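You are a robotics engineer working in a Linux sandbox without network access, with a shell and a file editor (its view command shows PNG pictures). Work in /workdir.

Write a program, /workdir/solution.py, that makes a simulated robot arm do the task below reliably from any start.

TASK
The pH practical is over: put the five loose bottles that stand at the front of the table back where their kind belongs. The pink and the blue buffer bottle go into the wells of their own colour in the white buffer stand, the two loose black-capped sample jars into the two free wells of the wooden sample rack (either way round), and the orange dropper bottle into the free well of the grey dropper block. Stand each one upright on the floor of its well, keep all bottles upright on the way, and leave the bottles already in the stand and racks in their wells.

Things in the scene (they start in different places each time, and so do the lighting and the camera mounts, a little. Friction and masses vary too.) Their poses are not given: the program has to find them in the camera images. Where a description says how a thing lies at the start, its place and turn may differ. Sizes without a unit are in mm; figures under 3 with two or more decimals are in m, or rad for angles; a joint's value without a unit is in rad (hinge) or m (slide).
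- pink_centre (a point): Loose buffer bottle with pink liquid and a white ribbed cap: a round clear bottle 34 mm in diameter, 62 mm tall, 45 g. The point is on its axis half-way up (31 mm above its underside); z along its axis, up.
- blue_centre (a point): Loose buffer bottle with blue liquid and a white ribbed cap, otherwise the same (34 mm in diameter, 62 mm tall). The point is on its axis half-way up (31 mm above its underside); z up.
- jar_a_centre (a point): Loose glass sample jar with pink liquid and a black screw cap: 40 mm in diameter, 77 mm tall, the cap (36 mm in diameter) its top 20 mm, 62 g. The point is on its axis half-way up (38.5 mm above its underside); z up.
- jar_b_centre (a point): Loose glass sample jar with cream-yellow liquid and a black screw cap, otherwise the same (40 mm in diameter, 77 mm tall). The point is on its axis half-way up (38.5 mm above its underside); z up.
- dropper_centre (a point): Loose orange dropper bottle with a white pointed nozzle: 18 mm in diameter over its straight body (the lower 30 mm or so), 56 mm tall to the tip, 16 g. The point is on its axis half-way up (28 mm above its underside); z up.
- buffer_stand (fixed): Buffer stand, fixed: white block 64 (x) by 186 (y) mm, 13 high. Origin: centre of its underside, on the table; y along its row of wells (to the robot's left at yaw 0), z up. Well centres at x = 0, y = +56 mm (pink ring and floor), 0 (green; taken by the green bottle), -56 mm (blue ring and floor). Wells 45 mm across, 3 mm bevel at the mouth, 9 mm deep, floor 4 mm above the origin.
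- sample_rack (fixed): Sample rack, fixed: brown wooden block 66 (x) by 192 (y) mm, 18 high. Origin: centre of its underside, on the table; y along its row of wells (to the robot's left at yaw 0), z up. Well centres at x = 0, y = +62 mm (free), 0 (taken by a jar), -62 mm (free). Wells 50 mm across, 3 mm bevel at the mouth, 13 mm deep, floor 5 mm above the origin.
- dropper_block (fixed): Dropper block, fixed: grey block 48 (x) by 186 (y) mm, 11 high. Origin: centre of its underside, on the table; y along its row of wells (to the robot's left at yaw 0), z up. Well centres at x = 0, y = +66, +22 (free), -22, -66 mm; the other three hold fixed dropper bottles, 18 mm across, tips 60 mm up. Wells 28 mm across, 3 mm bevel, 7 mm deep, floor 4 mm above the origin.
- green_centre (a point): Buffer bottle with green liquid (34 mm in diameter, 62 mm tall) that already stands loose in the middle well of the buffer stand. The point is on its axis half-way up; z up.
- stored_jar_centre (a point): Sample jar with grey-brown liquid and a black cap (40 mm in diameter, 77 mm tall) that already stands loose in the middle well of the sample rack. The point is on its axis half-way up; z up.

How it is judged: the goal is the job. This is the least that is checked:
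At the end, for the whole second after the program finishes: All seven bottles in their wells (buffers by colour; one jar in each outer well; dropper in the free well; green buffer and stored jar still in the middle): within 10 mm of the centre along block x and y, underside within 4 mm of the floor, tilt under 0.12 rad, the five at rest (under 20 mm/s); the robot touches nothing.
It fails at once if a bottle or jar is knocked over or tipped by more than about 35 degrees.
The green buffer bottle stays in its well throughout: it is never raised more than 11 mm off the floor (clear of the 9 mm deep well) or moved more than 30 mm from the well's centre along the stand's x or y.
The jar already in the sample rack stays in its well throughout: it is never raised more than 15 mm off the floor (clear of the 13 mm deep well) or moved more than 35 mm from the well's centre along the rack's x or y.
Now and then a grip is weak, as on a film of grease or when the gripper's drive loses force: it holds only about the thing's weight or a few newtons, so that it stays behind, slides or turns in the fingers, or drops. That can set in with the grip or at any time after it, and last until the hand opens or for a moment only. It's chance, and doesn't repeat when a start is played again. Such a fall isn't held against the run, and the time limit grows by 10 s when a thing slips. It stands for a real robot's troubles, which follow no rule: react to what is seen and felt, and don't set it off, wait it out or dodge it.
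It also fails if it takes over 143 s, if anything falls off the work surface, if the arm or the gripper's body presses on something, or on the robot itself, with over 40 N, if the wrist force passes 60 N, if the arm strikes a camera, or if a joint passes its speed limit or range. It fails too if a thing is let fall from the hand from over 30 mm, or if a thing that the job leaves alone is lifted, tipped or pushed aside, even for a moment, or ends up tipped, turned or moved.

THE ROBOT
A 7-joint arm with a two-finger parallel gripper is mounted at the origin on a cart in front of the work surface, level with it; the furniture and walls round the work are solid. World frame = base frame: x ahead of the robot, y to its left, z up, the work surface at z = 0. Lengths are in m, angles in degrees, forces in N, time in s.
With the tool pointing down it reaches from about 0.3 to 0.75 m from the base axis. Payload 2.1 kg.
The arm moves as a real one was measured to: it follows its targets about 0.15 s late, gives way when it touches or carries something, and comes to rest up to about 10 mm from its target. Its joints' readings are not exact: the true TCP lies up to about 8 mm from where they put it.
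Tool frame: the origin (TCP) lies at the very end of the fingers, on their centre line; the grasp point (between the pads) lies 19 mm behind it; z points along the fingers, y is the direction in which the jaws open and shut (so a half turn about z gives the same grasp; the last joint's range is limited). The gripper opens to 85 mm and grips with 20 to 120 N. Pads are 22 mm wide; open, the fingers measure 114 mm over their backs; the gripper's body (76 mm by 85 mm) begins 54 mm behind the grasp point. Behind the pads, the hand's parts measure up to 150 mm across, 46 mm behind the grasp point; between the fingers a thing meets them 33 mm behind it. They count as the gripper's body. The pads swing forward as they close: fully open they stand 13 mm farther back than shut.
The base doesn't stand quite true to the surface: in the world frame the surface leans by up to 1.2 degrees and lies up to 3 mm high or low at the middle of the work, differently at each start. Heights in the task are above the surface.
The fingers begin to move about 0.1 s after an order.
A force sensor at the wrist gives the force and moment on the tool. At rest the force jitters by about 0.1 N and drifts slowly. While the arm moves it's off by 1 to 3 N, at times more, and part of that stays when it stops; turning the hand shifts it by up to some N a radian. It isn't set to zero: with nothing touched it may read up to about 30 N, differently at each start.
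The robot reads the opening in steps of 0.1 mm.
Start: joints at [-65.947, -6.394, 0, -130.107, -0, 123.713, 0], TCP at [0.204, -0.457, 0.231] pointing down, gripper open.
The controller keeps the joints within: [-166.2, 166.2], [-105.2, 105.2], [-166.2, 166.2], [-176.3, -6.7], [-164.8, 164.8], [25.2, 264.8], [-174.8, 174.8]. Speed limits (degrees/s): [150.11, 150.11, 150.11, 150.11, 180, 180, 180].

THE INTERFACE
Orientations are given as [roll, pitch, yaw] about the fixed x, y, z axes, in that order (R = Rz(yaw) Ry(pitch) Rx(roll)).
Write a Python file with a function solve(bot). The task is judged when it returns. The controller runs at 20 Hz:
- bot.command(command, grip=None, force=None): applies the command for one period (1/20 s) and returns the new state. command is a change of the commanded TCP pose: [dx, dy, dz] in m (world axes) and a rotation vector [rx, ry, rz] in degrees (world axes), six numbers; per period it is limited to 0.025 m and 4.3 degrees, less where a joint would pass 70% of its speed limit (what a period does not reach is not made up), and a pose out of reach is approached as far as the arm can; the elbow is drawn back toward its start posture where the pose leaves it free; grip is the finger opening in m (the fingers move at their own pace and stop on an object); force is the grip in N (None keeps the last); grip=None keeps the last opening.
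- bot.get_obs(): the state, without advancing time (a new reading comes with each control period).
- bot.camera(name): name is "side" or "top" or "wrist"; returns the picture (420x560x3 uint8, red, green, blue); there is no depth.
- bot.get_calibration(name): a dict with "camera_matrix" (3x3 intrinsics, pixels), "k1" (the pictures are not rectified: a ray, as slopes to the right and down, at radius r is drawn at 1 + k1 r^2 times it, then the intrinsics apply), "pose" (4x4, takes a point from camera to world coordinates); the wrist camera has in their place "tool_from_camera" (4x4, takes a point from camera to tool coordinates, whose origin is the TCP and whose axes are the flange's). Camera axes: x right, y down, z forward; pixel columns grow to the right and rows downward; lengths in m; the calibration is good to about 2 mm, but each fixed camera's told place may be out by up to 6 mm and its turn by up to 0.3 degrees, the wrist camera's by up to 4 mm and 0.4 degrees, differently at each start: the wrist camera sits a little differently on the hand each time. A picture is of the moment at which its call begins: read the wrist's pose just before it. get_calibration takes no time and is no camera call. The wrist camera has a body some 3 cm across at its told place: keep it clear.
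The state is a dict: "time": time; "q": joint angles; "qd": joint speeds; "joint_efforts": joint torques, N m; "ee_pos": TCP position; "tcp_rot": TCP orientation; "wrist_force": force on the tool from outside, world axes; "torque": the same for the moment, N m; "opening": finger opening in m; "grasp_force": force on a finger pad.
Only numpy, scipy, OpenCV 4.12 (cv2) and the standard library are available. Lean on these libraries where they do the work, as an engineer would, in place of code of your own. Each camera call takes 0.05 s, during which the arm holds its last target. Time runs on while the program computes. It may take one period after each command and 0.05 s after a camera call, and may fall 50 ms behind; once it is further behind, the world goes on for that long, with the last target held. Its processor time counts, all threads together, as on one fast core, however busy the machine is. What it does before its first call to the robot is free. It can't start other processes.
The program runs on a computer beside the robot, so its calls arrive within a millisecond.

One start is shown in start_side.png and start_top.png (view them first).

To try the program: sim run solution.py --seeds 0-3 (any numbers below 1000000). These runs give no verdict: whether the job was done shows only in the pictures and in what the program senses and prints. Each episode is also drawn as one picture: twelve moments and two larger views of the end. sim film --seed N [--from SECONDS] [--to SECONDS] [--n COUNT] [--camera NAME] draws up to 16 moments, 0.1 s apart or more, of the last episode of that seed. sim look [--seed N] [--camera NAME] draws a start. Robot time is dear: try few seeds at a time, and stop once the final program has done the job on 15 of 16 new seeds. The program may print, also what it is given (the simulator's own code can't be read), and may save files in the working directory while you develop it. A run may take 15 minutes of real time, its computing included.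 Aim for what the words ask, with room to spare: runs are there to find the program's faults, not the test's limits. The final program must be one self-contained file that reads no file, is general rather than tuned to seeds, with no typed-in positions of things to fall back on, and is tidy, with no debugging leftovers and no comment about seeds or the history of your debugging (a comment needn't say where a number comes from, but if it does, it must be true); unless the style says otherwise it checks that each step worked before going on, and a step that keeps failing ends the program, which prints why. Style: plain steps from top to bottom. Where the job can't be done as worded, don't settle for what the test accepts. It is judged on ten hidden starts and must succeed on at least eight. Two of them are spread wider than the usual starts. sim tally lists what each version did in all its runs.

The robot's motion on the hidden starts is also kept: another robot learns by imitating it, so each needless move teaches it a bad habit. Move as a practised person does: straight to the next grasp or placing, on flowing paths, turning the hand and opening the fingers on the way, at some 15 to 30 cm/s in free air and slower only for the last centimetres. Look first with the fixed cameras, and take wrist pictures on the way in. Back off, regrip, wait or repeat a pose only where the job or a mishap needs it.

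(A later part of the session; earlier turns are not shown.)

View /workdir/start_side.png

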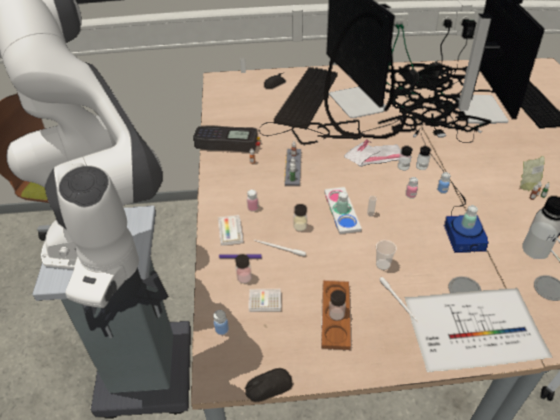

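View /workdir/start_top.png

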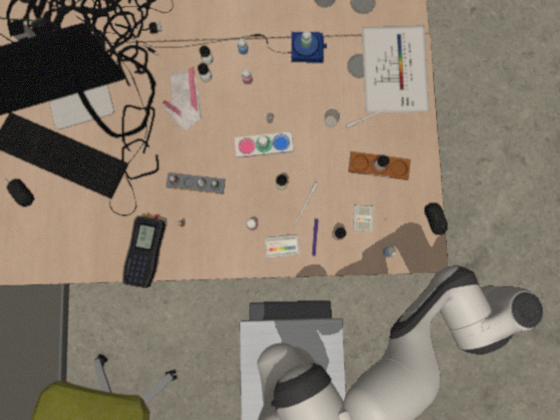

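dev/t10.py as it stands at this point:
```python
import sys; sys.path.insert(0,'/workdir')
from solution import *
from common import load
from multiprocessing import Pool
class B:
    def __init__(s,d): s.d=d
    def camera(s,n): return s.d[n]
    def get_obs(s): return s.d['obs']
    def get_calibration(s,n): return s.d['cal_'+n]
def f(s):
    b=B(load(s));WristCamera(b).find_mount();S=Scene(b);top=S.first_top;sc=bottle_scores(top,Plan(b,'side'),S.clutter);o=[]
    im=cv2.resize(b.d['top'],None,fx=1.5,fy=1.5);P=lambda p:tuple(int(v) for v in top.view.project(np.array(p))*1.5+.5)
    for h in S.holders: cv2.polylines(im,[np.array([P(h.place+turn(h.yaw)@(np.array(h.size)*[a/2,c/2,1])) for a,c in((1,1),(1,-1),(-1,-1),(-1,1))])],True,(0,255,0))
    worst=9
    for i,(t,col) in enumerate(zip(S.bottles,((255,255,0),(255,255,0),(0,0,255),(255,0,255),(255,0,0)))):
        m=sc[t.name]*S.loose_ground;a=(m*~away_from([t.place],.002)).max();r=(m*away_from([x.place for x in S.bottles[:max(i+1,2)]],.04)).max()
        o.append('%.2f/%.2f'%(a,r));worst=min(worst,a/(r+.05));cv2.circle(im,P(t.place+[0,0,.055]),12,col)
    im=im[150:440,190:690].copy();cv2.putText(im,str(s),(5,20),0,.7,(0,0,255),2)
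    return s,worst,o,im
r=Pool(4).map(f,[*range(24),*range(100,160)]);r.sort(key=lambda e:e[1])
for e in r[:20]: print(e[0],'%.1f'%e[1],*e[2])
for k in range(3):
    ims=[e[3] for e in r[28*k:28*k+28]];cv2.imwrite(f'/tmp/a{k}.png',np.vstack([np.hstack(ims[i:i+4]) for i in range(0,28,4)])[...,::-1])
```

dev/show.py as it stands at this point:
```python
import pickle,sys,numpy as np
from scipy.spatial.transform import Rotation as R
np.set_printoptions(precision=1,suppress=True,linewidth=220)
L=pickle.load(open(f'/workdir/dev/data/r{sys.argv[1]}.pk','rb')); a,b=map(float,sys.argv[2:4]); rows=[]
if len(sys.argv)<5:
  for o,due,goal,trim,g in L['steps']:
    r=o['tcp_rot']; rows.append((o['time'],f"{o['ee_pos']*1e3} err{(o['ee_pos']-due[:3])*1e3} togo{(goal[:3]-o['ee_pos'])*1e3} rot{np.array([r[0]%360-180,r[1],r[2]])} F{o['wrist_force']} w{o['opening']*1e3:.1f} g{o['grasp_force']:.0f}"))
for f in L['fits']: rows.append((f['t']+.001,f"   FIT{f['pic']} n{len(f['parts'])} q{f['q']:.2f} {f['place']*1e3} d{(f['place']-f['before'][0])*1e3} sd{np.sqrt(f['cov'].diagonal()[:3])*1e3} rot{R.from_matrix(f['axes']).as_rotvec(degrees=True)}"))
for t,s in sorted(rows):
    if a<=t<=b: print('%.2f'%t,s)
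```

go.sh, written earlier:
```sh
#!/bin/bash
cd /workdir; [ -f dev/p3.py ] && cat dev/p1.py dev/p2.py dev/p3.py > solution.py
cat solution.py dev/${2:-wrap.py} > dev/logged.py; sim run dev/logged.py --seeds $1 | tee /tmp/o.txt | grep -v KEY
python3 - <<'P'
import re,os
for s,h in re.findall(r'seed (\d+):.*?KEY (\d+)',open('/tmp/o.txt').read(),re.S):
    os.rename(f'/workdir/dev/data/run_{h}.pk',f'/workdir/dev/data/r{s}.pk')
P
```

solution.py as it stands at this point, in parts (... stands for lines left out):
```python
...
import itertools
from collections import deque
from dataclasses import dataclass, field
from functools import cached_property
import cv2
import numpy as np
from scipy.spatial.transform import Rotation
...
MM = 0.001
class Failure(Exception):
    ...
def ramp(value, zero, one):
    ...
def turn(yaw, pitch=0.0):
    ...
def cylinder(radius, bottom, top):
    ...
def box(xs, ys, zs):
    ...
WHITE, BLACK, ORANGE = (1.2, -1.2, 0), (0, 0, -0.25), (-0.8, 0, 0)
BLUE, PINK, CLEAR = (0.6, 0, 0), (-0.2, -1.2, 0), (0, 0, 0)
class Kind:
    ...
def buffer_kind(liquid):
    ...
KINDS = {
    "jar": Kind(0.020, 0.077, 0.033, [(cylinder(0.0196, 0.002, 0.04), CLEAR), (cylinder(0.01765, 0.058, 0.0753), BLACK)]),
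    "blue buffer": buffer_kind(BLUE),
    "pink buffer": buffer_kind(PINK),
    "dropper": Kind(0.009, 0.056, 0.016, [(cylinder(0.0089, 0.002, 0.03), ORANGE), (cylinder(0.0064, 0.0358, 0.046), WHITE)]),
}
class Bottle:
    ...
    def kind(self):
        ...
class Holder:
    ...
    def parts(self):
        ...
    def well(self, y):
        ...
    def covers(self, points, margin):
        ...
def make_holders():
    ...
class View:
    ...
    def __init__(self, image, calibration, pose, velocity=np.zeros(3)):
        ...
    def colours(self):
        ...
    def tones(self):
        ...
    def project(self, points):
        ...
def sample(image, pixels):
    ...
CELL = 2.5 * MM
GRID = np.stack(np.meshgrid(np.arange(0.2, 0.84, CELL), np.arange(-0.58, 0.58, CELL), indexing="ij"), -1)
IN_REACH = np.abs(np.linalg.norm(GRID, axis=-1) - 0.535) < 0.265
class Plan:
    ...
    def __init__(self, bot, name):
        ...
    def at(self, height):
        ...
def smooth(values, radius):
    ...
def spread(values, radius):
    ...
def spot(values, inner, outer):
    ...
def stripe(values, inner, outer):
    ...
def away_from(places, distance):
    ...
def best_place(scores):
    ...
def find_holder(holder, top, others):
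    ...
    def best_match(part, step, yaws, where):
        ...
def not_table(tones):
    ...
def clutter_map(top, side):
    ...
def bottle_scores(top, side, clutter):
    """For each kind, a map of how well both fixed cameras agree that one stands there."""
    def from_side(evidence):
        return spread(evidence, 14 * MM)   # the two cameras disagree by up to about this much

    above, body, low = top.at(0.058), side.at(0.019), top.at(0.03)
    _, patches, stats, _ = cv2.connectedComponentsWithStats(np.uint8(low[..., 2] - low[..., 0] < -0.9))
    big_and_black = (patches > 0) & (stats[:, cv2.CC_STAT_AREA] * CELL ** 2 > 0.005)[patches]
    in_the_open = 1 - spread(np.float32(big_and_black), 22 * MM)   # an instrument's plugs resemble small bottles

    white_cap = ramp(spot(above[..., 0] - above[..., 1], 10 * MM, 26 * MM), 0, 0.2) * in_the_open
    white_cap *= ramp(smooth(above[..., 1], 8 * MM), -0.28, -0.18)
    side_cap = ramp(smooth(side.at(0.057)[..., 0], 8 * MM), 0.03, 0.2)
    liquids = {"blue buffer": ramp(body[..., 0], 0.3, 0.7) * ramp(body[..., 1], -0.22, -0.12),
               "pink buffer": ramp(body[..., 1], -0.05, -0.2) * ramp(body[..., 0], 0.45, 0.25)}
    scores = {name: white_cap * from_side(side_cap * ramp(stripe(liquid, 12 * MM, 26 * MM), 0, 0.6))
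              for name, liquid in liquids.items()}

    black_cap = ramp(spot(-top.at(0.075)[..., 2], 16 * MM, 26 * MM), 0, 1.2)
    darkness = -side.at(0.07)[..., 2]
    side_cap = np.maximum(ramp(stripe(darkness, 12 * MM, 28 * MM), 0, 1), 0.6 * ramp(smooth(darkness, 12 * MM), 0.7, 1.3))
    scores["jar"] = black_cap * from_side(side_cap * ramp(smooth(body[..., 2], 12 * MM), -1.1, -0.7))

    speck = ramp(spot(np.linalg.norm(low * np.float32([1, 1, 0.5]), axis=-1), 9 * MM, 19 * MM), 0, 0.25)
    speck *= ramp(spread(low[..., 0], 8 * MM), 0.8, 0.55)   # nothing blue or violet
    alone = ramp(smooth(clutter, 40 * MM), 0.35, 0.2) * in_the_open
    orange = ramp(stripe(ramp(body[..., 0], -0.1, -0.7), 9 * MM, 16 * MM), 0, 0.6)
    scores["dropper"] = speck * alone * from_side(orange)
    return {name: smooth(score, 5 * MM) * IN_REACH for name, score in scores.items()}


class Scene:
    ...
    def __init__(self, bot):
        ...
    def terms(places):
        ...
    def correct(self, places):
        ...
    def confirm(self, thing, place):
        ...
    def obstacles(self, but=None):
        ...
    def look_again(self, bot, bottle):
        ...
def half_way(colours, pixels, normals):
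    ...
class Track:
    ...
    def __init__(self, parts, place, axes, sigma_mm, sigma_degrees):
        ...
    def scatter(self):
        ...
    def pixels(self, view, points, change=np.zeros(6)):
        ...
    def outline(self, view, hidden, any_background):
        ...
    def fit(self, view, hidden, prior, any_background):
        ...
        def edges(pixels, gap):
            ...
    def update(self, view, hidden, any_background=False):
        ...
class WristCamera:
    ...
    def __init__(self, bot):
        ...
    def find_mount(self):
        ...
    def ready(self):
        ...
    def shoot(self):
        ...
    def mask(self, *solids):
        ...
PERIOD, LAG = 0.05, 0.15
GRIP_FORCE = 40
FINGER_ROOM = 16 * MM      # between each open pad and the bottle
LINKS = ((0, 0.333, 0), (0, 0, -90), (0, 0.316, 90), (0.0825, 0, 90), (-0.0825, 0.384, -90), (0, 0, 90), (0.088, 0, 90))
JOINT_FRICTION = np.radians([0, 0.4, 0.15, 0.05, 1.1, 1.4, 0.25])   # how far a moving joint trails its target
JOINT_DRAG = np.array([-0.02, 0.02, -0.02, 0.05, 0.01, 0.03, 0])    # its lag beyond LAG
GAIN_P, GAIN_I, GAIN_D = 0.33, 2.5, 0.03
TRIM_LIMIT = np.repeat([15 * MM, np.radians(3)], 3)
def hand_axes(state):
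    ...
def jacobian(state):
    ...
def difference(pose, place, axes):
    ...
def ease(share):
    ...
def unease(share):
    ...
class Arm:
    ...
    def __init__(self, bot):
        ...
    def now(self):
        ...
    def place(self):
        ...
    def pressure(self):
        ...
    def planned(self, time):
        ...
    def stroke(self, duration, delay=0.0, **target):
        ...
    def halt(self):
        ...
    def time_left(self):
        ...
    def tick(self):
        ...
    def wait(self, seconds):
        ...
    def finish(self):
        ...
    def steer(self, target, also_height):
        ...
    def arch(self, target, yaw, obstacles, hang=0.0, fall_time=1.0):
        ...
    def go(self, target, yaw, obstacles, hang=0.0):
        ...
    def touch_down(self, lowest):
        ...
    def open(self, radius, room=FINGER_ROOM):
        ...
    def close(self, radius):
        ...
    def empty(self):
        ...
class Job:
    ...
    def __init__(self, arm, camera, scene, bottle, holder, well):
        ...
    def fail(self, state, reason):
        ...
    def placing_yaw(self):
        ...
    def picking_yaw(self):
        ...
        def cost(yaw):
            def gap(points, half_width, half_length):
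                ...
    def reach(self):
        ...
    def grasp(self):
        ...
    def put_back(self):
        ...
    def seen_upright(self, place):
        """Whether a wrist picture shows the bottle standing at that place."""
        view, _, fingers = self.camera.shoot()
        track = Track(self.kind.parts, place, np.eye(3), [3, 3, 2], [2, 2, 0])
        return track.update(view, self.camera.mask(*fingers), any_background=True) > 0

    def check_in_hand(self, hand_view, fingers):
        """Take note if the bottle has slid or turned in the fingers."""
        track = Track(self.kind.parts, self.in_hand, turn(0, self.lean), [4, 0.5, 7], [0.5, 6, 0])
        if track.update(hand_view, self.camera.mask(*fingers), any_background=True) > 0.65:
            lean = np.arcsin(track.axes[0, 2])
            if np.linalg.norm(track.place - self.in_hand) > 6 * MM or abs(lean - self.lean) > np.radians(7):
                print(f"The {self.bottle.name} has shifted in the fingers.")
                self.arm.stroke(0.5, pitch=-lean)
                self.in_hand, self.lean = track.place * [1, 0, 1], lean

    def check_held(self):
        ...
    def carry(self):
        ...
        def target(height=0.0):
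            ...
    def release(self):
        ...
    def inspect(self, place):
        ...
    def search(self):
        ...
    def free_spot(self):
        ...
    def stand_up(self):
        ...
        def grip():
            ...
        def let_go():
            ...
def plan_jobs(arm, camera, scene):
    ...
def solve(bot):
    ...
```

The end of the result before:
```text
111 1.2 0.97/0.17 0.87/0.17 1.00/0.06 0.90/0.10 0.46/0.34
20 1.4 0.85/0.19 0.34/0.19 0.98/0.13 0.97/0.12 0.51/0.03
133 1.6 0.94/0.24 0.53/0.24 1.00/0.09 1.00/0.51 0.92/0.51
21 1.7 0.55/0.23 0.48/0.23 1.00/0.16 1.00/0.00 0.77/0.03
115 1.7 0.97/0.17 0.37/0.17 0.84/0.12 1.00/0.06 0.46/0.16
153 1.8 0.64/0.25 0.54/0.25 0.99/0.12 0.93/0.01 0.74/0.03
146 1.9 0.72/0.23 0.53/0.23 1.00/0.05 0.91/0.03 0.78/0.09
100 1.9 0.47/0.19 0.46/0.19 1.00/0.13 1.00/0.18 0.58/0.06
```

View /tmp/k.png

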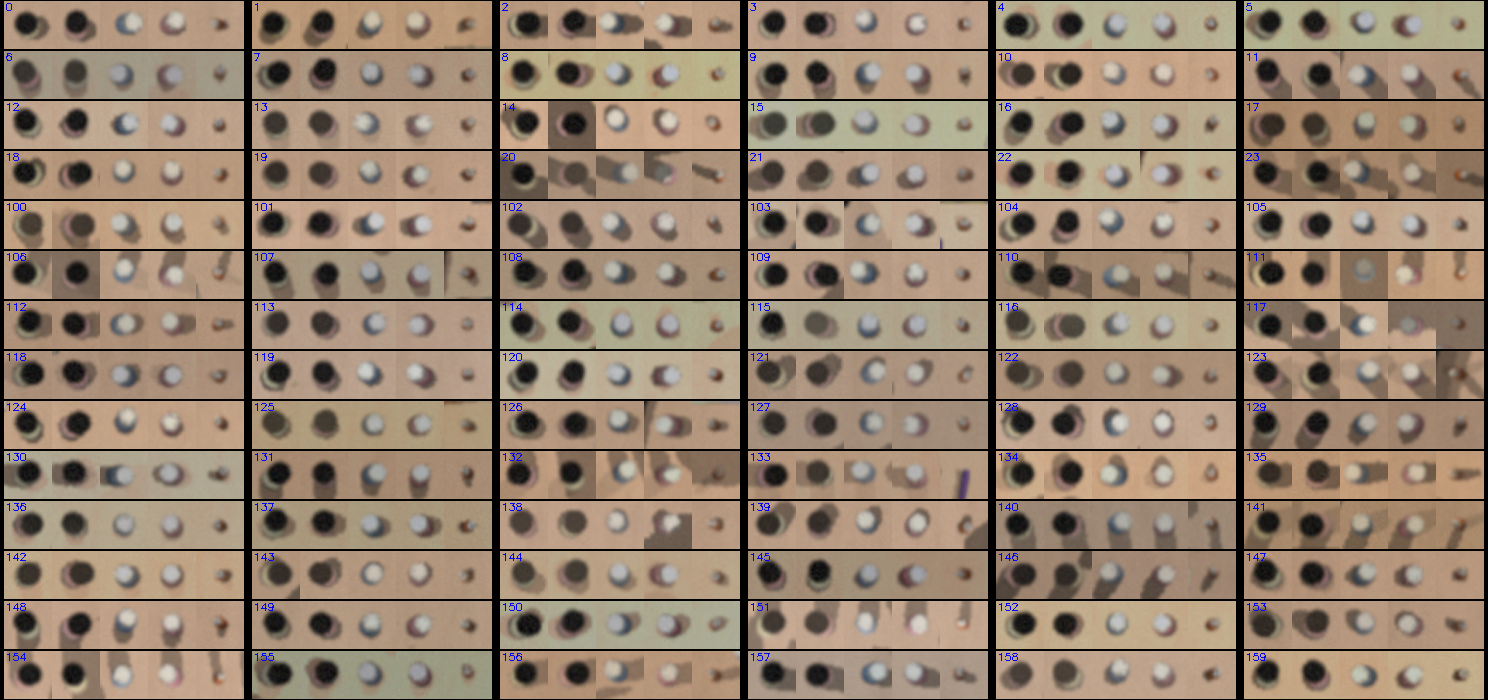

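```bash
cd /workdir/dev; cat > t13.py <<'E'
exec(open('t11.py').read().split('k=int')[0])
np.set_printoptions(precision=2,suppress=True,linewidth=200)
def f(s):
    b=B(load(s));S=Scene(b);top=S.first_top;side=Plan(b,'side');low=top.at(.03);m=~away_from([S.bottles[4].place],.009)
    body=side.at(.019);orange = ramp(stripe(ramp(body[..., 0], -0.1, -0.7), 9 * MM, 16 * MM), 0, 0.6)
    cap=smooth(side.at(.046)[...,0],5*MM);M=~away_from([S.bottles[4].place],.016)
    i=np.argmax((orange*ramp(cap,0,.15))[M])
    near=~away_from([S.bottles[4].place],.06);w=orange*near;w=w*(w>.5*w.max());c=(GRID*w[...,None]).sum((0,1))/w.sum()-S.bottles[4].place[:2]
    return s,low[m][:,0].max(),low[m][:,1].min(),(low[m][:,0]-low[m][:,1]).max(),orange[M].max(),(orange*ramp(cap,0,.15))[M].max(),*c*1e3
r=np.array(Pool(4).map(f,[*range(24),*range(100,160)]));print(r[r[:,0]==133]);r=r[r[:,0]!=133];print(np.percentile(r,[0,5,50,95,100],axis=0))
E
python3 t13.py
```

```text
[[133.     0.5   -0.34   0.83   1.     0.     5.5   26.9 ]]
[[  0.     0.04  -0.14   0.09   0.39   0.31  -9.47 -23.21]
 [  4.1    0.08  -0.1    0.11   0.64   0.53  -5.28 -20.2 ]
 [117.     0.15  -0.04   0.16   1.     0.99   4.97  -0.46]
 [154.9    0.2   -0.03   0.22   1.     1.    13.92  13.91]
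 [159.     0.23  -0.02   0.27   1.     1.    37.33  18.55]]
```

```bash
cd /workdir; python3 - <<'E'
s=open('solution.py').read()
s=s.replace('''ramp(spread(low[..., 0], 8 * MM), 0.8, 0.55)''','''ramp(spread(low[..., 0] - low[..., 1], 8 * MM), 0.65, 0.35)''')
s=s.replace('''    scores["dropper"] = speck * alone * from_side(orange)''','''    nozzle = 0.4 + 0.6 * ramp(smooth(side.at(0.046)[..., 0], 5 * MM), 0, 0.15)
    scores["dropper"] = speck * alone * from_side(orange * nozzle)''')
s=s.replace("any_background=True) > 0\n","any_background=True) > 0.57\n")
s=s.replace("self.in_hand) > 6 * MM or","self.in_hand) > 9 * MM or")
open('solution.py','w').write(s)
E
cd dev; python3 t10.py | head -12; cd ..; dev/go.sh 14,15,107
```

```text
20 1.4 0.85/0.19 0.34/0.19 0.98/0.13 0.97/0.12 0.51/0.01
21 1.7 0.55/0.23 0.48/0.23 1.00/0.16 1.00/0.00 0.77/0.01
115 1.7 0.97/0.17 0.37/0.17 0.84/0.12 1.00/0.06 0.36/0.07
133 1.8 0.94/0.24 0.53/0.24 1.00/0.09 1.00/0.51 0.51/0.04
153 1.8 0.64/0.25 0.54/0.25 0.99/0.12 0.93/0.01 0.71/0.01
146 1.9 0.72/0.23 0.53/0.23 1.00/0.05 0.91/0.03 0.78/0.04
100 1.9 0.47/0.19 0.46/0.19 1.00/0.13 1.00/0.18 0.58/0.03
124 2.0 0.94/0.27 0.93/0.27 0.32/0.11 0.99/0.11 0.50/0.02
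158 2.1 0.50/0.19 0.49/0.19 0.99/0.05 0.86/0.01 0.98/0.08
122 2.1 0.53/0.19 0.50/0.19 0.99/0.03 0.99/0.02 0.51/0.02
8 2.2 0.93/0.15 0.44/0.15 0.56/0.06 1.00/0.10 0.67/0.01
102 2.2 0.60/0.19 0.53/0.19 0.79/0.02 0.59/0.20 0.25/0.02
seed 14: ran (37.88 s, 1.03 s of it while the program computed)
  peaks (forces smoothed over 0.04 s; joint_speed as a share of its limit): {'wrist_N': 8.21, 'joint_speed': 0.41}
  printed:
    8.5 jar off [0.2 0.3 0.5] sd 1.3 q 0.95
    15.0 pink buffer off [ 0.1 -0.6 -1.1] sd 1.8 q 0.72
    21.9 jar off [ 0.9 -0.   1. ] sd 2.2 q 0.94
    27.9 dropper off [-0.7  1.2  1.4] sd 1.1 q 0.84
    35.0 blue buffer off [1.2 1.  0.3] sd 3.7 q 0.58
    All five bottles stand in their wells.
    end t=36.4
seed 15: ran (36.05 s, 0.95 s of it while the program computed)
  peaks (forces smoothed over 0.04 s; joint_speed as a share of its limit): {'wrist_N': 16.46, 'joint_speed': 0.38}
  printed:
    8.3 jar off [ 1.1 -0.6  1.1] sd 1.2 q 0.73
    15.0 pink buffer off [-0.2  0.9  1.2] sd 0.9 q 0.75
    20.7 blue buffer off [0.4 0.2 0.4] sd 2.7 q 0.76
    26.9 dropper off [ 1.2 -0.3  1.2] sd 1.0 q 0.81
    33.3 jar off [1.5 0.6 5.5] sd 3.0 q 0.92
    All five bottles stand in their wells.
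    end t=34.6
seed 107: ran (38.7 s, 0.85 s of it while the program computed)
  peaks (forces smoothed over 0.04 s; joint_speed as a share of its limit): {'wrist_N': 18.35, 'joint_speed': 0.31}
  printed:
    7.8 jar off [ 0.7 -0.6 -0.6] sd 1.1 q 0.93
    11.6 s, jar: the grip went weak.
    15.1 jar off [ 1.3 -0.7  1.7] sd 2.7 q 0.90
    22.4 pink buffer off [ 0.8  0.1 -0.1] sd 1.4 q 0.73
    28.1 blue buffer off [0.5 0.4 6.2] sd 2.5 q 0.59
    36.0 dropper off [0.4 0.1 1.2] sd 1.4 q 0.78
    All five bottles stand in their wells.
    end t=37.3
seed 14 drawn, picture: /workdir/pics/film_109_14.png
seed 15 drawn, picture: /workdir/pics/film_109_15.png
seed 107 drawn, picture: /workdir/pics/film_109_107.png
3 run
```

View /workdir/pics/film_109_107.png

```bash
cd /workdir/dev; python3 show.py 107 9.8 13.2; python3 show.py 107 25 28.2; python3 show.py 15 30 34 f;  python3 show.py 14 31 36 f
```

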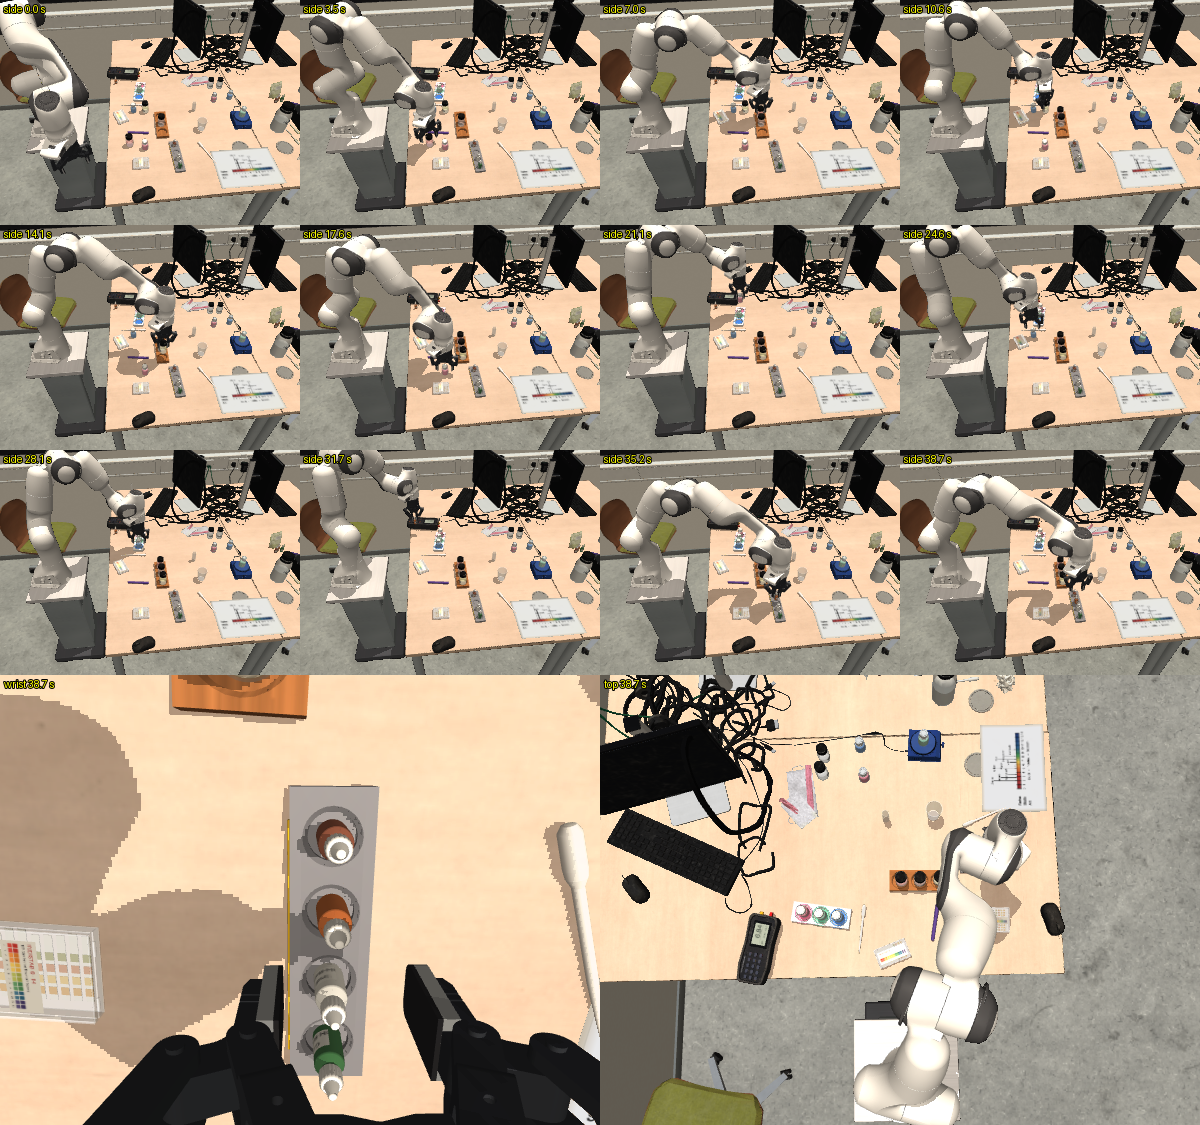

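```text
9.80 [502.1  69.5  56.7] err[-3.1 -0.1 -0.2] togo[  3.1   0.1 -20. ] rot[  0.5   0.3 -46.4] F[-0.1  1.8  1.9] w72.0 g0
9.85 [502.   69.7  50.3] err[-3.2  0.  -1.9] togo[  3.2  -0.  -13.6] rot[  0.5   0.4 -46.3] F[-0.5  2.2  1.3] w72.0 g0
9.90 [502.3  70.   45.2] err[-2.9  0.3 -2.8] togo[ 2.8 -0.3 -8.5] rot[  0.5   0.4 -46.2] F[-0.7  2.   1.4] w72.0 g0
9.95 [503.1  70.3  41.6] err[-2.1  0.7 -2.9] togo[ 2.1 -0.7 -4.9] rot[  0.6   0.4 -46.1] F[-0.4  2.3  1.5] w72.0 g0
10.00 [504.1  70.6  39.5] err[-1.1  1.  -2.2] togo[ 1.1 -1.  -2.8] rot[  0.6   0.4 -46.2] F[0.1 2.3 2. ] w72.0 g0
10.05 [505.   70.9  38.5] err[-0.2  1.3 -1.1] togo[ 0.2 -1.3 -1.8] rot[  0.6   0.4 -46.3] F[0.1 2.4 1.9] w72.0 g0
10.10 [505.7  71.1  38.4] err[0.5 1.4 0.3] togo[-0.5 -1.4 -1.7] rot[  0.6   0.3 -46.5] F[0.3 2.4 2. ] w72.0 g0
10.15 [506.   71.2  38.6] err[0.8 1.5 1.3] togo[-0.8 -1.5 -1.9] rot[  0.5   0.2 -46.6] F[0.2 2.4 2.5] w72.0 g0
10.20 [505.9  71.2  38.5] err[0.7 1.5 1.6] togo[-0.7 -1.5 -1.8] rot[  0.5   0.2 -46.8] F[0.  2.3 2.4] w72.0 g0
10.25 [505.9  71.1  38.4] err[0.7 1.4 1.7] togo[-0.7 -1.4 -1.7] rot[  0.5   0.2 -46.9] F[-0.   2.3  2.6] w72.0 g0
10.30 [505.9  70.9  38.4] err[0.7 1.2 1.7] togo[-0.7 -1.2 -1.7] rot[  0.4   0.2 -47. ] F[-0.1  2.4  2.3] w72.0 g0
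10.35 [505.9  70.6  38.3] err[0.7 1.  1.6] togo[-0.7 -1.  -1.6] rot[  0.4   0.1 -47. ] F[-0.2  2.3  2.3] w66.2 g0
10.40 [505.9  70.4  38.2] err[0.7 0.8 1.5] togo[-0.7 -0.8 -1.5] rot[  0.4   0.1 -47.1] F[-0.1  2.2  2.7] w59.1 g0
10.45 [505.9  70.3  38.2] err[0.7 0.6 1.5] togo[-0.7 -0.6 -1.5] rot[  0.4   0.  -47.1] F[-0.2  2.3  2.3] w51.6 g0
10.50 [505.8  70.1  38.1] err[0.7 0.5 1.4] togo[-0.7 -0.5 -1.4] rot[  0.3   0.  -47.2] F[-0.2  2.4  2.4] w44.0 g0
10.55 [505.9  70.1  38.1] err[0.7 0.4 1.4] togo[-0.7 -0.4 -1.4] rot[  0.3  -0.  -47.2] F[-5.  -0.2 22.9] w36.7 g38
10.60 [506.8  70.   38.8] err[1.6 0.3 2.1] togo[-1.6 -0.3 -2.1] rot[  0.4  -0.1 -47.3] F[0.6 2.5 2. ] w36.4 g40
10.65 [506.7  69.8  38.6] err[1.5 0.2 1.9] togo[  78.2 -189.   112.3] rot[  0.3  -0.1 -47.3] F[-0.   2.2  1.9] w36.4 g40
10.70 [506.6  69.8  38.4] err[1.4 0.1 1.5] togo[  78.3 -188.9  112.4] rot[  0.3  -0.1 -47.3] F[-0.2  2.4  3.8] w36.4 g40
10.75 [506.1  69.8  38.3] err[0.9 0.1 0.6] togo[  78.8 -189.   112.6] rot[  0.2  -0.1 -47.3] F[0.1 2.7 4.9] w36.2 g38
10.80 [505.1  69.7  38.1] err[-0.1  0.  -1. ] togo[  79.8 -188.9  112.8] rot[ -0.    0.  -47.4] F[-0.6  2.5  3.7] w36.2 g25
10.85 [504.5  69.7  38.5] err[-0.7 -0.  -9.8] togo[ 0.7  0.  -1.8] rot[ -0.2   0.1 -47.4] F[0.3 2.8 1.6] w36.2 g24
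10.90 [504.8  69.5  39.9] err[-0.4 -0.1 -8.2] togo[ 0.4  0.1 -3.2] rot[ -0.3   0.1 -47.4] F[-0.5  2.1  1.1] w36.2 g21
10.95 [507.6  69.7  43.2] err[ 2.4  0.  -4.7] togo[-2.4 -0.  -6.5] rot[ -0.1  -0.1 -47.4] F[0.5 2.2 3.3] w36.2 g14
11.00 [510.3  69.8  46.5] err[ 5.1  0.1 -0.9] togo[-5.1 -0.1 -9.8] rot[  0.2  -0.4 -47.4] F[1.1 3.1 3. ] w35.2 g43
11.05 [511.3  69.8  48. ] err[6.2 0.1 1.5] togo[ -6.2  -0.1 -11.3] rot[  0.4  -0.6 -47.4] F[-0.2  2.4  2.7] w35.2 g43
11.10 [510.9  69.8  47.7] err[5.7 0.1 2.3] togo[ -5.7  -0.1 -11. ] rot[  0.3  -0.6 -47.4] F[0.4 2.8 2.2] w35.2 g43
11.15 [509.1  69.6  46.4] err[ 3.9 -0.1  2.4] togo[-3.9  0.1 -9.7] rot[  0.1  -0.5 -47.4] F[0.1 2.2 1.9] w35.2 g43
11.20 [506.7  69.2  44.6] err[ 1.5 -0.4  2.1] togo[-1.5  0.4 -8.9] rot[ -0.1  -0.3 -47.4] F[-0.8  2.   1.4] w35.2 g43
11.25 [505.1  69.   43.1] err[-0.  -0.7  2.2] togo[ 0.   0.7 -8.4] rot[ -0.3  -0.3 -47.3] F[-1.5  2.1 14.1] w35.2 g44
11.30 [505.3  69.   43.2] err[ 0.1 -0.7  0.1] togo[-0.1  0.7 -0.1] rot[ -0.3  -0.3 -47.3] F[-0.8  2.8  8.3] w35.2 g44
11.35 [505.4  69.   43.2] err[ 0.2 -0.6  0.1] togo[-0.2  0.6 -0.1] rot[ -0.3  -0.3 -47.3] F[-1.1  2.5  7.9] w35.2 g44
11.40 [505.5  68.9  43.3] err[ 0.3 -0.7  0.2] togo[-0.3  0.7 -0.2] rot[ -0.3  -0.3 -47.3] F[-0.   2.5  2.1] w41.1 g0
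11.45 [505.5  68.7  43.3] err[ 0.3 -1.   0.2] togo[-0.3  1.  -0.2] rot[ -0.3  -0.3 -47.4] F[0.1 2.3 2.2] w48.4 g0
11.50 [505.5  68.5  43.3] err[ 0.3 -1.2  0.2] togo[-0.3  1.2 -0.2] rot[ -0.3  -0.3 -47.4] F[0.2 2.4 2.7] w55.9 g0
11.55 [505.6  68.3  43.3] err[ 0.4 -1.4  0.2] togo[-0.4  1.4 -0.2] rot[ -0.2  -0.3 -47.5] F[0.1 2.3 2.6] w59.9 g0
11.55    FIT17 n2 q0.80 [507.9  72.6   3.5] d[ 2.7  3.  -0.2] sd[0.6 0.6 0.6] rot[-2.3 -4.2 -0. ]
11.65 [505.5  68.5  43.2] err[ 0.3 -1.2  0.2] togo[-0.3  1.2 -0.2] rot[ -0.2  -0.2 -47.7] F[0.2 2.3 2.6] w60.0 g0
11.70 [505.5  68.7  43.2] err[ 0.3 -0.9  0.2] togo[-0.3  0.9 -0.2] rot[ -0.2  -0.2 -47.7] F[-0.1  2.2  2.5] w60.0 g0
11.75 [505.4  69.   43.2] err[ 0.2 -0.7  0.1] togo[-0.2  0.7 -0.1] rot[ -0.2  -0.2 -47.7] F[-0.   2.3  2.2] w54.1 g0
11.80 [505.4  69.2  43.2] err[ 0.2 -0.4  0.1] togo[-0.2  0.4 -0.1] rot[ -0.2  -0.2 -47.7] F[0.1 2.5 2.5] w46.8 g0
11.85 [505.4  69.3  43.2] err[ 0.2 -0.3  0.1] togo[-0.2  0.3 -0.1] rot[ -0.2  -0.2 -47.7] F[0.5 2.3 2.7] w39.4 g0
11.90 [505.8  69.2  43.9] err[ 0.6 -0.4  0.8] togo[-0.6  0.4 -0.8] rot[ -0.1  -0.2 -47.8] F[1.3 2.4 3.3] w35.2 g40
11.95 [506.   69.1  44.2] err[ 0.9 -0.6  1.1] togo[-0.9  0.6 -1.1] rot[ -0.1  -0.2 -47.9] F[0.3 2.3 2.1] w35.2 g40
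12.00 [505.7  69.   44. ] err[ 0.5 -0.6  0.9] togo[  79.1 -188.5  112.3] rot[ -0.1  -0.2 -47.9] F[-0.2  2.2  1.8] w35.2 g40
12.05 [505.4  69.   43.8] err[ 0.2 -0.6  0.5] togo[  79.5 -188.5  112.5] rot[ -0.1  -0.2 -47.9] F[-0.3  2.2  1.9] w35.2 g40
12.10 [504.8  69.2  43.7] err[-0.4 -0.5 -0.3] togo[  80.1 -188.7  112.6] rot[ -0.2  -0.1 -48. ] F[0.  2.1 3.3] w35.2 g40
12.15 [503.8  69.5  43.9] err[-1.4 -0.2 -1.7] togo[  81.1 -188.9  112.5] rot[ -0.3   0.1 -48.1] F[-0.4  2.5  1.2] w35.2 g40
12.20 [502.8  69.7  44.7] err[-2.4  0.1 -3.2] togo[  82.1 -189.2  111.6] rot[ -0.4   0.4 -48.2] F[-0.5  2.3  0.7] w35.2 g40
12.25 [502.5  70.   46.9] err[-2.7  0.3 -4.5] togo[  82.4 -189.4  109.4] rot[ -0.4   0.5 -48.2] F[-0.3  2.6  0.2] w35.2 g40
12.30 [503.2  70.1  51.2] err[-2.   0.4 -5. ] togo[  81.7 -189.6  105.1] rot[ -0.4   0.5 -48.2] F[ 0.3  2.6 -0.7] w35.2 g40
12.35 [504.5  70.2  57.8] err[-0.7  0.5 -4.3] togo[  80.3 -189.6   98.5] rot[ -0.3   0.4 -48.1] F[-0.5  3.   0.6] w35.2 g40
12.40 [506.   70.2  66.3] err[ 0.8  0.6 -2.7] togo[  78.9 -189.7   90. ] rot[ -0.2   0.3 -48.1] F[-0.5  3.6  0.8] w35.2 g40
12.45 [507.1  70.1  76.3] err[ 1.9  0.5 -0.4] togo[  77.8 -189.6   80. ] rot[ -0.2   0.2 -48. ] F[0.5 2.3 1.3] w35.2 g40
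12.50 [507.5  70.2  87.1] err[2.3 0.5 2. ] togo[  77.4 -189.6   69.2] rot[ -0.1   0.1 -48. ] F[0.8 2.5 2. ] w35.2 g40
12.55 [507.3  70.1  98. ] err[2.  0.6 4.1] togo[  77.6 -189.6   58.3] rot[ -0.1   0.1 -47.9] F[0.  2.2 1.7] w35.2 g40
12.60 [506.8  69.8 108.5] err[1.3 1.  5.8] togo[  78.1 -189.3   47.8] rot[ -0.1   0.  -48. ] F[-0.5  2.6  1.3] w35.2 g40
12.65 [506.5  68.8 118.4] err[0.4 1.2 6.9] togo[  78.4 -188.3   37.9] rot[ -0.   -0.1 -48.2] F[-0.6  3.4  2. ] w35.2 g40
12.70 [506.6  66.7 127.4] err[-0.3  1.3  7.4] togo[  78.2 -186.2   28.9] rot[  0.1  -0.2 -48.5] F[0.1 3.6 1.7] w35.2 g40
12.75 [507.6  63.4 135.6] err[-0.8  1.2  7.6] togo[  77.3 -182.9   20.8] rot[  0.2  -0.2 -49. ] F[-0.7  2.8  2. ] w35.2 g40
12.80 [509.3  58.9 142.6] err[-1.   1.3  7.5] togo[  75.6 -178.4   13.7] rot[  0.2  -0.3 -49.6] F[-1.2  2.8  2.5] w35.2 g40
12.85 [511.6  53.1 148.5] err[-1.1  1.3  7.1] togo[  73.3 -172.6    7.8] rot[  0.3  -0.3 -50.5] F[0.  2.9 3.3] w35.2 g40
12.90 [514.3  46.  152.7] err[-1.4  1.2  6.1] togo[  70.6 -165.5    3.6] rot[  0.3  -0.3 -51.6] F[-0.4  3.   3.9] w35.2 g40
12.95 [516.1  37.6 154.9] err[-2.9  0.8  4.4] togo[  68.7 -157.1    1.4] rot[  0.1  -0.2 -53.2] F[0.2 2.9 2.8] w35.2 g40
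13.00 [517.9  28.1 155.6] err[-4.8  0.2  2.4] togo[  66.9 -147.5    0.8] rot[ -0.   -0.2 -55.1] F[-0.7  2.7  2.1] w35.2 g40
13.05 [520.7  17.7 155.3] err[-6.2 -0.5  0.4] togo[  64.1 -137.1    1. ] rot[ -0.1  -0.2 -57.3] F[-1.2  2.9  2.4] w35.2 g40
13.10 [524.9   6.6 154.8] err[-6.4 -1.2 -1. ] togo[  60.  -126.     1.5] rot[ -0.   -0.2 -59.7] F[-0.9  3.1  2.4] w35.2 g40
13.15 [530.2  -4.9 154.6] err[-5.6 -1.8 -1.7] togo[  54.7 -114.6    1.7] rot[  0.   -0.3 -62.3] F[-0.6  2.9  0.5] w35.2 g40
13.20 [536.2 -16.3 154.8] err[-4.4 -2.  -1.6] togo[  48.7 -103.2    1.6] rot[  0.1  -0.3 -65.1] F[-0.8  3.1  2.2] w35.2 g40
25.00 [435.   80.2  30.1] err[ 0.7 -0.4  0.2] togo[-0.5  0.7 -2.8] rot[   0.3   -0.  -100. ] F[-0.5  2.2  2.2] w66.0 g0
25.05 [434.7  80.5  28.8] err[ 0.4 -0.3  0.2] togo[-0.2  0.5 -1.5] rot[   0.2   -0.1 -100. ] F[-0.4  2.7  2.4] w66.0 g0
25.10 [434.3  80.6  28.1] err[-0.1 -0.2  0.3] togo[ 0.2  0.3 -0.8] rot[  0.1  -0.1 -99.9] F[-1.1  2.2  2. ] w66.0 g0
25.15 [434.2  80.7  28. ] err[-0.2 -0.2  0.6] togo[ 0.3  0.2 -0.7] rot[  0.1  -0.1 -99.9] F[-0.8  2.1  2.8] w66.0 g0
25.20 [434.3  80.8  28. ] err[-0.2 -0.1  0.7] togo[ 0.2  0.1 -0.7] rot[  0.1  -0.1 -99.9] F[-0.7  1.9  2.6] w66.0 g0
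25.25 [434.4  80.8  28.1] err[-0.1 -0.1  0.8] togo[ 0.1  0.1 -0.8] rot[  0.1  -0.1 -99.9] F[-0.8  2.   2.5] w66.0 g0
25.30 [434.4  80.8  28.1] err[-0.  -0.1  0.8] togo[ 0.   0.1 -0.8] rot[  0.1  -0.1 -99.9] F[-0.7  1.8  2.6] w66.0 g0
25.35 [434.4  80.8  28.1] err[-0.  -0.1  0.8] togo[ 0.   0.1 -0.8] rot[  0.1  -0.1 -99.9] F[-0.7  1.9  2.4] w60.1 g0
25.40 [434.4  80.9  28.1] err[-0.1 -0.   0.8] togo[ 0.1  0.  -0.8] rot[  0.1  -0.1 -99.9] F[-0.7  1.7  2.4] w52.9 g0
25.45 [434.4  81.   28.1] err[-0.1  0.1  0.8] togo[ 0.1 -0.1 -0.8] rot[  0.1  -0.1 -99.9] F[-0.7  1.9  2.5] w45.4 g0
25.50 [434.4  81.   28.1] err[-0.1  0.1  0.8] togo[ 0.1 -0.1 -0.8] rot[  0.1  -0.1 -99.9] F[-0.7  2.   2.4] w37.8 g0
25.55 [434.7  81.1  28.4] err[0.2 0.2 1.1] togo[-0.2 -0.2 -1.1] rot[  0.1  -0.1 -99.9] F[-0.2  2.1  3.2] w33.5 g40
25.60 [434.9  81.2  28.5] err[0.5 0.3 1.2] togo[-0.5 -0.3 -1.2] rot[  0.1  -0.1 -99.9] F[-0.6  1.9  2.3] w33.5 g40
25.65 [435.   81.2  28.5] err[0.5 0.3 1.2] togo[ 38.6 125.4  93.9] rot[  0.2  -0.1 -99.9] F[-0.6  1.8  2.1] w33.5 g40
25.70 [435.   81.2  28.5] err[0.5 0.3 0.9] togo[ 38.6 125.4  93.9] rot[  0.2  -0.1 -99.9] F[-0.7  1.9  2.1] w33.5 g40
25.75 [434.7  81.2  28.4] err[0.2 0.2 0.1] togo[ 38.9 125.5  94. ] rot[  0.1  -0.1 -99.9] F[-0.4  1.7  2.3] w33.5 g40
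25.80 [434.3  81.1  28.3] err[-0.2  0.2 -1.6] togo[ 39.3 125.5  94. ] rot[  0.   -0.1 -99.9] F[-0.3  1.9  2.6] w33.5 g40
25.85 [434.   81.1  28.6] err[-0.4  0.2 -3.8] togo[ 39.5 125.5  93.8] rot[ -0.1  -0.1 -99.9] F[-0.9  2.   1.3] w33.5 g40
25.90 [434.1  81.2  29.8] err[-0.4  0.3 -6.2] togo[ 39.5 125.4  92.6] rot[ -0.3  -0.2 -99.9] F[-1.3  2.1  0.5] w33.5 g40
25.95 [434.8  81.5  33. ] err[ 0.3  0.6 -8. ] togo[ 38.8 125.1  89.4] rot[ -0.4  -0.2 -99.8] F[-1.1  2.3  0.9] w33.5 g40
26.00 [436.1  82.   38.5] err[ 1.7  1.1 -8.5] togo[ 37.4 124.6  83.8] rot[ -0.4  -0.2 -99.8] F[-1.1  2.3  1.2] w33.5 g40
26.05 [437.7  82.6  46.5] err[ 3.2  1.7 -7.6] togo[ 35.9 124.   75.9] rot[ -0.4  -0.1 -99.8] F[-0.9  2.3  0.8] w33.5 g40
26.10 [439.   83.3  56.4] err[ 4.5  2.3 -5.4] togo[ 34.6 123.4  66. ] rot[ -0.3   0.  -99.8] F[-0.6  1.9  0.7] w33.5 g40
26.15 [439.6  83.8  67.5] err[ 5.   2.5 -2.4] togo[ 34.  122.8  54.8] rot[ -0.3   0.1 -99.9] F[-1.5  2.5  2. ] w33.5 g40
26.20 [439.8  84.3  79.2] err[4.9 2.1 1. ] togo[ 33.8 122.3  43.2] rot[ -0.2   0.3 -99.8] F[-0.6  3.3  2.5] w33.5 g40
26.25 [439.9  85.4  90.6] err[4.4 1.2 4.2] togo[ 33.7 121.2  31.7] rot[ -0.    0.4 -99.8] F[-0.6  2.2  2.3] w33.5 g40
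26.30 [440.3  87.5 101.3] err[3.8 0.3 7.1] togo[ 33.3 119.1  21.1] rot[  0.2   0.6 -99.5] F[-1.5  1.6  3.1] w33.5 g40
26.35 [440.9  90.8 110.6] err[ 3.2 -0.8  9.2] togo[ 32.6 115.8  11.8] rot[  0.4   0.7 -99.4] F[-1.6  1.1  3.4] w33.5 g40
26.40 [441.9  95.6 117.9] err[ 2.3 -1.8 10.3] togo[ 31.6 111.    4.4] rot[  0.5   0.8 -99.4] F[-0.5  0.4  3.9] w33.5 g40
26.40    FIT36 n1 q0.83 [483.  260.9   3.6] d[ 0.3 -0.6  0.4] sd[1.3 1.7 1.8] rot[-0.1 -0.  -9.4]
26.40    FIT36 n2 q0.91 [  0.8   0.1 -27. ] d[ 0.4  0.1 -3.8] sd[0.6 0.4 0.8] rot[0.1 2.1 0. ]
26.50 [443.  109.6 124.7] err[-1.5 -3.4  8. ] togo[30.9 96.4 -2.3] rot[  0.4   0.7 -99.7] F[-0.1  2.2  3. ] w33.5 g40
26.55 [443.2 117.3 125.2] err[-4.1 -4.9  5.8] togo[30.7 88.7 -2.8] rot[  0.2   0.6 -99.8] F[-0.7  0.3  1.8] w33.5 g40
26.60 [445.2 126.7 125.3] err[-5.2 -5.3  4.2] togo[28.7 79.3 -2.9] rot[  0.3   0.6 -99.9] F[-2.   0.9  2.1] w33.5 g40
26.65 [449.  138.6 125.6] err[-4.6 -3.6  3.6] togo[24.9 67.4 -3.2] rot[  0.4   0.7 -99.8] F[-0.9  1.1  2.4] w33.5 g40
26.70 [453.5 152.  126. ] err[-3.3 -0.3  3.6] togo[ 20.5  54.1 -92.1] rot[  0.5   0.8 -99.7] F[-0.6  1.3  2. ] w33.5 g40
26.70    FIT37 n1 q0.89 [483.1 260.9   3.6] d[ 0.1 -0.  -0.1] sd[1.5 1.9 1.8] rot[-0.1 -0.1 -9.4]
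26.70    FIT37 n2 q0.94 [  0.7   0.1 -27. ] d[ 0.4  0.1 -3.8] sd[0.6 0.4 0.8] rot[0.1 2.1 0. ]
26.80 [461.1 177.1 125. ] err[-1.8  5.6  3.3] togo[ 12.9  28.9 -91.2] rot[  0.3   0.8 -99.3] F[0.5 4.  2.4] w33.5 g40
26.85 [464.2 185.7 123.2] err[-1.4  5.7  2.3] togo[  9.8  20.3 -89.4] rot[  0.2   0.7 -99.1] F[-0.4  2.8  2.3] w33.5 g40
26.90 [468.1 191.7 121.1] err[-0.   4.1  1.7] togo[  5.9  14.3 -87.3] rot[  0.3   0.6 -99. ] F[0.2 2.4 2.1] w33.5 g40
26.95 [471.6 196.4 118.6] err[1.5 2.6 1.3] togo[  2.4   9.6 -84.7] rot[  0.3   0.3 -99. ] F[0.7 2.8 2.8] w33.5 g40
27.00 [473.7 200.2 115. ] err[2.1 1.5 0.7] togo[  0.3   5.8 -81.2] rot[  0.3   0.1 -99. ] F[0.5 2.4 2.8] w33.5 g40
27.00    FIT38 n1 q0.90 [483.  261.2   3.6] d[-0.1  0.3  0. ] sd[1.  1.4 1.5] rot[-0.1 -0.1 -9.4]
27.00    FIT38 n2 q0.83 [  0.6   0.  -26.9] d[ 0.2  0.  -3.7] sd[0.6 0.4 0.8] rot[0.1 2.2 0. ]
27.10 [472.8 204.8 103.9] err[-0.7  0.6 -2.4] togo[  1.1   1.4 -70. ] rot[ -0.3  -0.2 -99.1] F[0.  3.3 2.5] w33.5 g40
27.15 [471.5 205.4  97.7] err[-2.3  0.  -3.6] togo[  2.4   0.8 -63.9] rot[ -0.6  -0.3 -99.1] F[-1.   2.8  2.7] w34.0 g13
27.20 [471.5 205.6  92. ] err[-2.5 -0.4 -4. ] togo[  2.4   0.7 -58.1] rot[ -0.6  -0.3 -99.1] F[-0.4  2.4  2.8] w34.3 g4
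27.25 [472.3 205.7  86.2] err[-1.7 -0.3 -4. ] togo[  1.6   0.6 -52.3] rot[ -0.6  -0.3 -99.1] F[-0.1  2.4  2.4] w34.3 g4
27.30 [473.3 205.8  80.3] err[-0.6 -0.3 -3.9] togo[  0.6   0.5 -46.5] rot[ -0.5  -0.3 -99.1] F[-0.6  1.6  2.1] w33.2 g42
27.30    FIT39 n1 q0.84 [482.8 261.2   3.4] d[-0.2  0.1 -0.1] sd[1.  2.5 1.6] rot[-0.2 -0.1 -9.4]
27.30    FIT39 n2 q0.91 [ -0.7  -0.1 -32. ] d[-1.  -0.1 -8.8] sd[0.6 0.4 0.8] rot[-0.3  3.6  0. ]
27.40 [474.  205.7  68.2] err[ 0.1 -0.4 -3.7] togo[ -0.3   0.6 -34.5] rot[ -0.4  -0.3 -99.2] F[-0.1  2.   1.2] w33.2 g42
27.45 [474.  205.7  62.9] err[ 0.1 -0.5 -3. ] togo[ -0.2   0.6 -29.2] rot[ -0.4  -0.2 -99.2] F[-0.5  1.4  1.7] w33.2 g42
27.50 [474.  205.8  57.9] err[ 0.1 -0.4 -2.3] togo[ -0.2   0.5 -24.2] rot[ -0.4  -0.2 -99.2] F[-0.8  1.9  2.1] w33.2 g42
27.55 [474.  205.8  52.8] err[ 0.1 -0.4 -1.9] togo[ -0.2   0.5 -20.1] rot[ -0.4  -0.2 -99.2] F[-0.6  2.3  2. ] w33.2 g42
27.60 [473.9 205.9  47.8] err[ 0.1 -0.3 -2. ] togo[ -0.2   0.4 -16. ] rot[ -0.3  -0.1 -99.3] F[-0.5  2.2  2.1] w33.2 g42
27.65 [474.  206.   43.1] err[ 0.1 -0.3 -2.2] togo[ -0.2   0.3 -12.4] rot[ -0.3  -0.1 -99.3] F[-0.2  2.2  2.6] w33.2 g42
27.70 [474.  206.1  39. ] err[ 0.2 -0.1 -2.3] togo[-0.2  0.2 -9.2] rot[ -0.3  -0.  -99.4] F[-0.9  2.4  1.9] w33.2 g42
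27.75 [474.3 206.7  36.9] err[ 0.5  0.4 -0.9] togo[-0.6 -0.4 -8.2] rot[ -0.2   0.1 -99.4] F[-6.8 -0.9 11.1] w33.4 g43
27.80 [474.8 207.4  37. ] err[1.1 1.1 0.1] togo[-1.1 -1.1 -0.1] rot[ -0.1   0.1 -99.4] F[-2.3  1.6  8.3] w33.4 g43
27.85 [474.8 207.5  37. ] err[1.1 1.2 0.1] togo[-1.1 -1.2 -0.1] rot[ -0.1   0.1 -99.5] F[-3.3  0.9 10.9] w33.4 g43
27.90 [474.7 207.3  36.8] err[ 0.9  1.  -0.1] togo[-0.9 -1.   0.1] rot[ -0.1   0.1 -99.5] F[-1.   1.8  2.7] w39.2 g0
27.95 [474.7 207.1  36.8] err[ 0.9  0.8 -0.2] togo[-0.9 -0.8  0.2] rot[ -0.1   0.1 -99.5] F[-0.7  1.9  2.4] w46.6 g0
28.00 [474.8 206.9  36.7] err[ 1.   0.6 -0.2] togo[-1.  -0.6  0.2] rot[ -0.1   0.1 -99.6] F[-0.6  1.8  2.4] w54.0 g0
28.05 [474.9 206.7  36.7] err[ 1.1  0.4 -0.2] togo[-1.1 -0.4  0.2] rot[ -0.1   0.1 -99.6] F[-0.7  1.8  2.6] w60.9 g0
28.05    FIT40 n2 q0.59 [474.2 213.9   8.3] d[ 0.1  7.5 -5.4] sd[0.6 0.6 0.8] rot[6.5 0.1 0. ]
28.15 [474.8 206.7  36.7] err[ 1.1  0.4 -0.2] togo[-148.2  162.6   69. ] rot[ -0.1   0.1 -99.6] F[-0.7  1.8  2.3] w62.0 g0
28.20 [474.8 206.8  36.7] err[ 1.   0.6 -0.5] togo[-148.2  162.4   69. ] rot[ -0.1   0.1 -99.5] F[-0.8  1.9  2.6] w62.0 g0
30.70    FIT43 n2 q0.93 [ -0.6  -0.1 -31.7] d[-0.1 -0.1  2.7] sd[0.5 0.4 0.6] rot[-0.3 -1.4  0. ]
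31.45    FIT44 n1 q0.90 [633.1  69.5 -11.5] d[  7.5  -1.1 -11.6] sd[2.4 1.8 2.7] rot[ 0.2 -0.2  6.3]
31.45    FIT44 n2 q0.92 [ -0.8  -0.  -36.3] d[-0.2 -0.  -1.9] sd[0.6 0.4 0.6] rot[-0.1 -1.   0. ]
31.75    FIT45 n1 q0.84 [633.8  68.3 -13. ] d[ 0.7 -1.1 -1.5] sd[2.2 1.8 1.9] rot[ 0.  -0.3  6.2]
31.75    FIT45 n2 q0.96 [ -0.8  -0.1 -36.3] d[-0.2 -0.1 -2. ] sd[0.6 0.4 0.6] rot[-0.2 -1.   0. ]
32.05    FIT46 n1 q1.00 [626.   68.1  -0.5] d[-7.9 -0.3 12.5] sd[1.6 1.9 3.1] rot[-0.1 -0.4  6.1]
32.05    FIT46 n2 q0.95 [ -0.7  -0.  -36.3] d[-0.2 -0.  -2. ] sd[0.6 0.4 0.6] rot[-0.1 -1.   0. ]
32.35    FIT47 n1 q1.00 [625.5  68.1   0.3] d[-0.5  0.   0.8] sd[1.1 3.  2.2] rot[-0.2 -0.4  6.1]
32.35    FIT47 n2 q0.95 [ -0.9  -0.1 -36.3] d[-0.3 -0.1 -2. ] sd[0.6 0.4 0.6] rot[-0.2 -0.9  0. ]
33.25    FIT48 n2 q0.92 [633.1   7.2   9.3] d[-0.4  0.1 -1.7] sd[0.5 0.6 0.5] rot[-0.8 -0.5 -0. ]
32.94    FIT41 n1 q0.79 [ 693.4 -179.1   10.6] d[-0.3 -0.1  0.4] sd[1.9 1.8 1.8] rot[ -0.3  -0.2 -11.4]
32.94    FIT41 n2 q0.99 [ -1.9  -0.1 -20.4] d[-2.1 -0.1  2.9] sd[0.6 0.4 0.7] rot[ 0.2 -2.6 -0. ]
33.24    FIT42 n1 q0.84 [ 694.3 -179.1    8.8] d[ 0.9 -0.  -1.8] sd[1.7 1.9 1.6] rot[ -0.4  -0.2 -11.4]
33.24    FIT42 n2 q0.95 [ -2.3   0.  -20.2] d[-2.5  0.   3.1] sd[0.6 0.4 0.7] rot[ 0.4 -2.3  0. ]
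33.54    FIT43 n1 q0.82 [ 694.4 -179.2    9.6] d[ 0.1 -0.1  0.8] sd[1.6 2.9 1.3] rot[ -0.4  -0.2 -11.4]
33.54    FIT43 n2 q0.95 [ -3.   -0.1 -20.2] d[-3.2 -0.1  3.1] sd[0.6 0.4 0.7] rot[ 0.1 -1.6 -0. ]
33.84    FIT44 n1 q0.84 [ 694.3 -179.2    9.7] d[-0.1  0.   0.1] sd[1.3 3.7 1.4] rot[ -0.4  -0.2 -11.4]
33.84    FIT44 n2 q0.89 [ -3.3  -0.2 -20.3] d[-3.6 -0.2  3.1] sd[0.6 0.4 0.7] rot[ 0.  -1.1 -0. ]
34.99    FIT45 n2 q0.58 [ 684.9 -229.2   16.6] d[0.5 3.8 2.3] sd[0.6 1.  0.7] rot[-0.7 -0.9  0. ]
```

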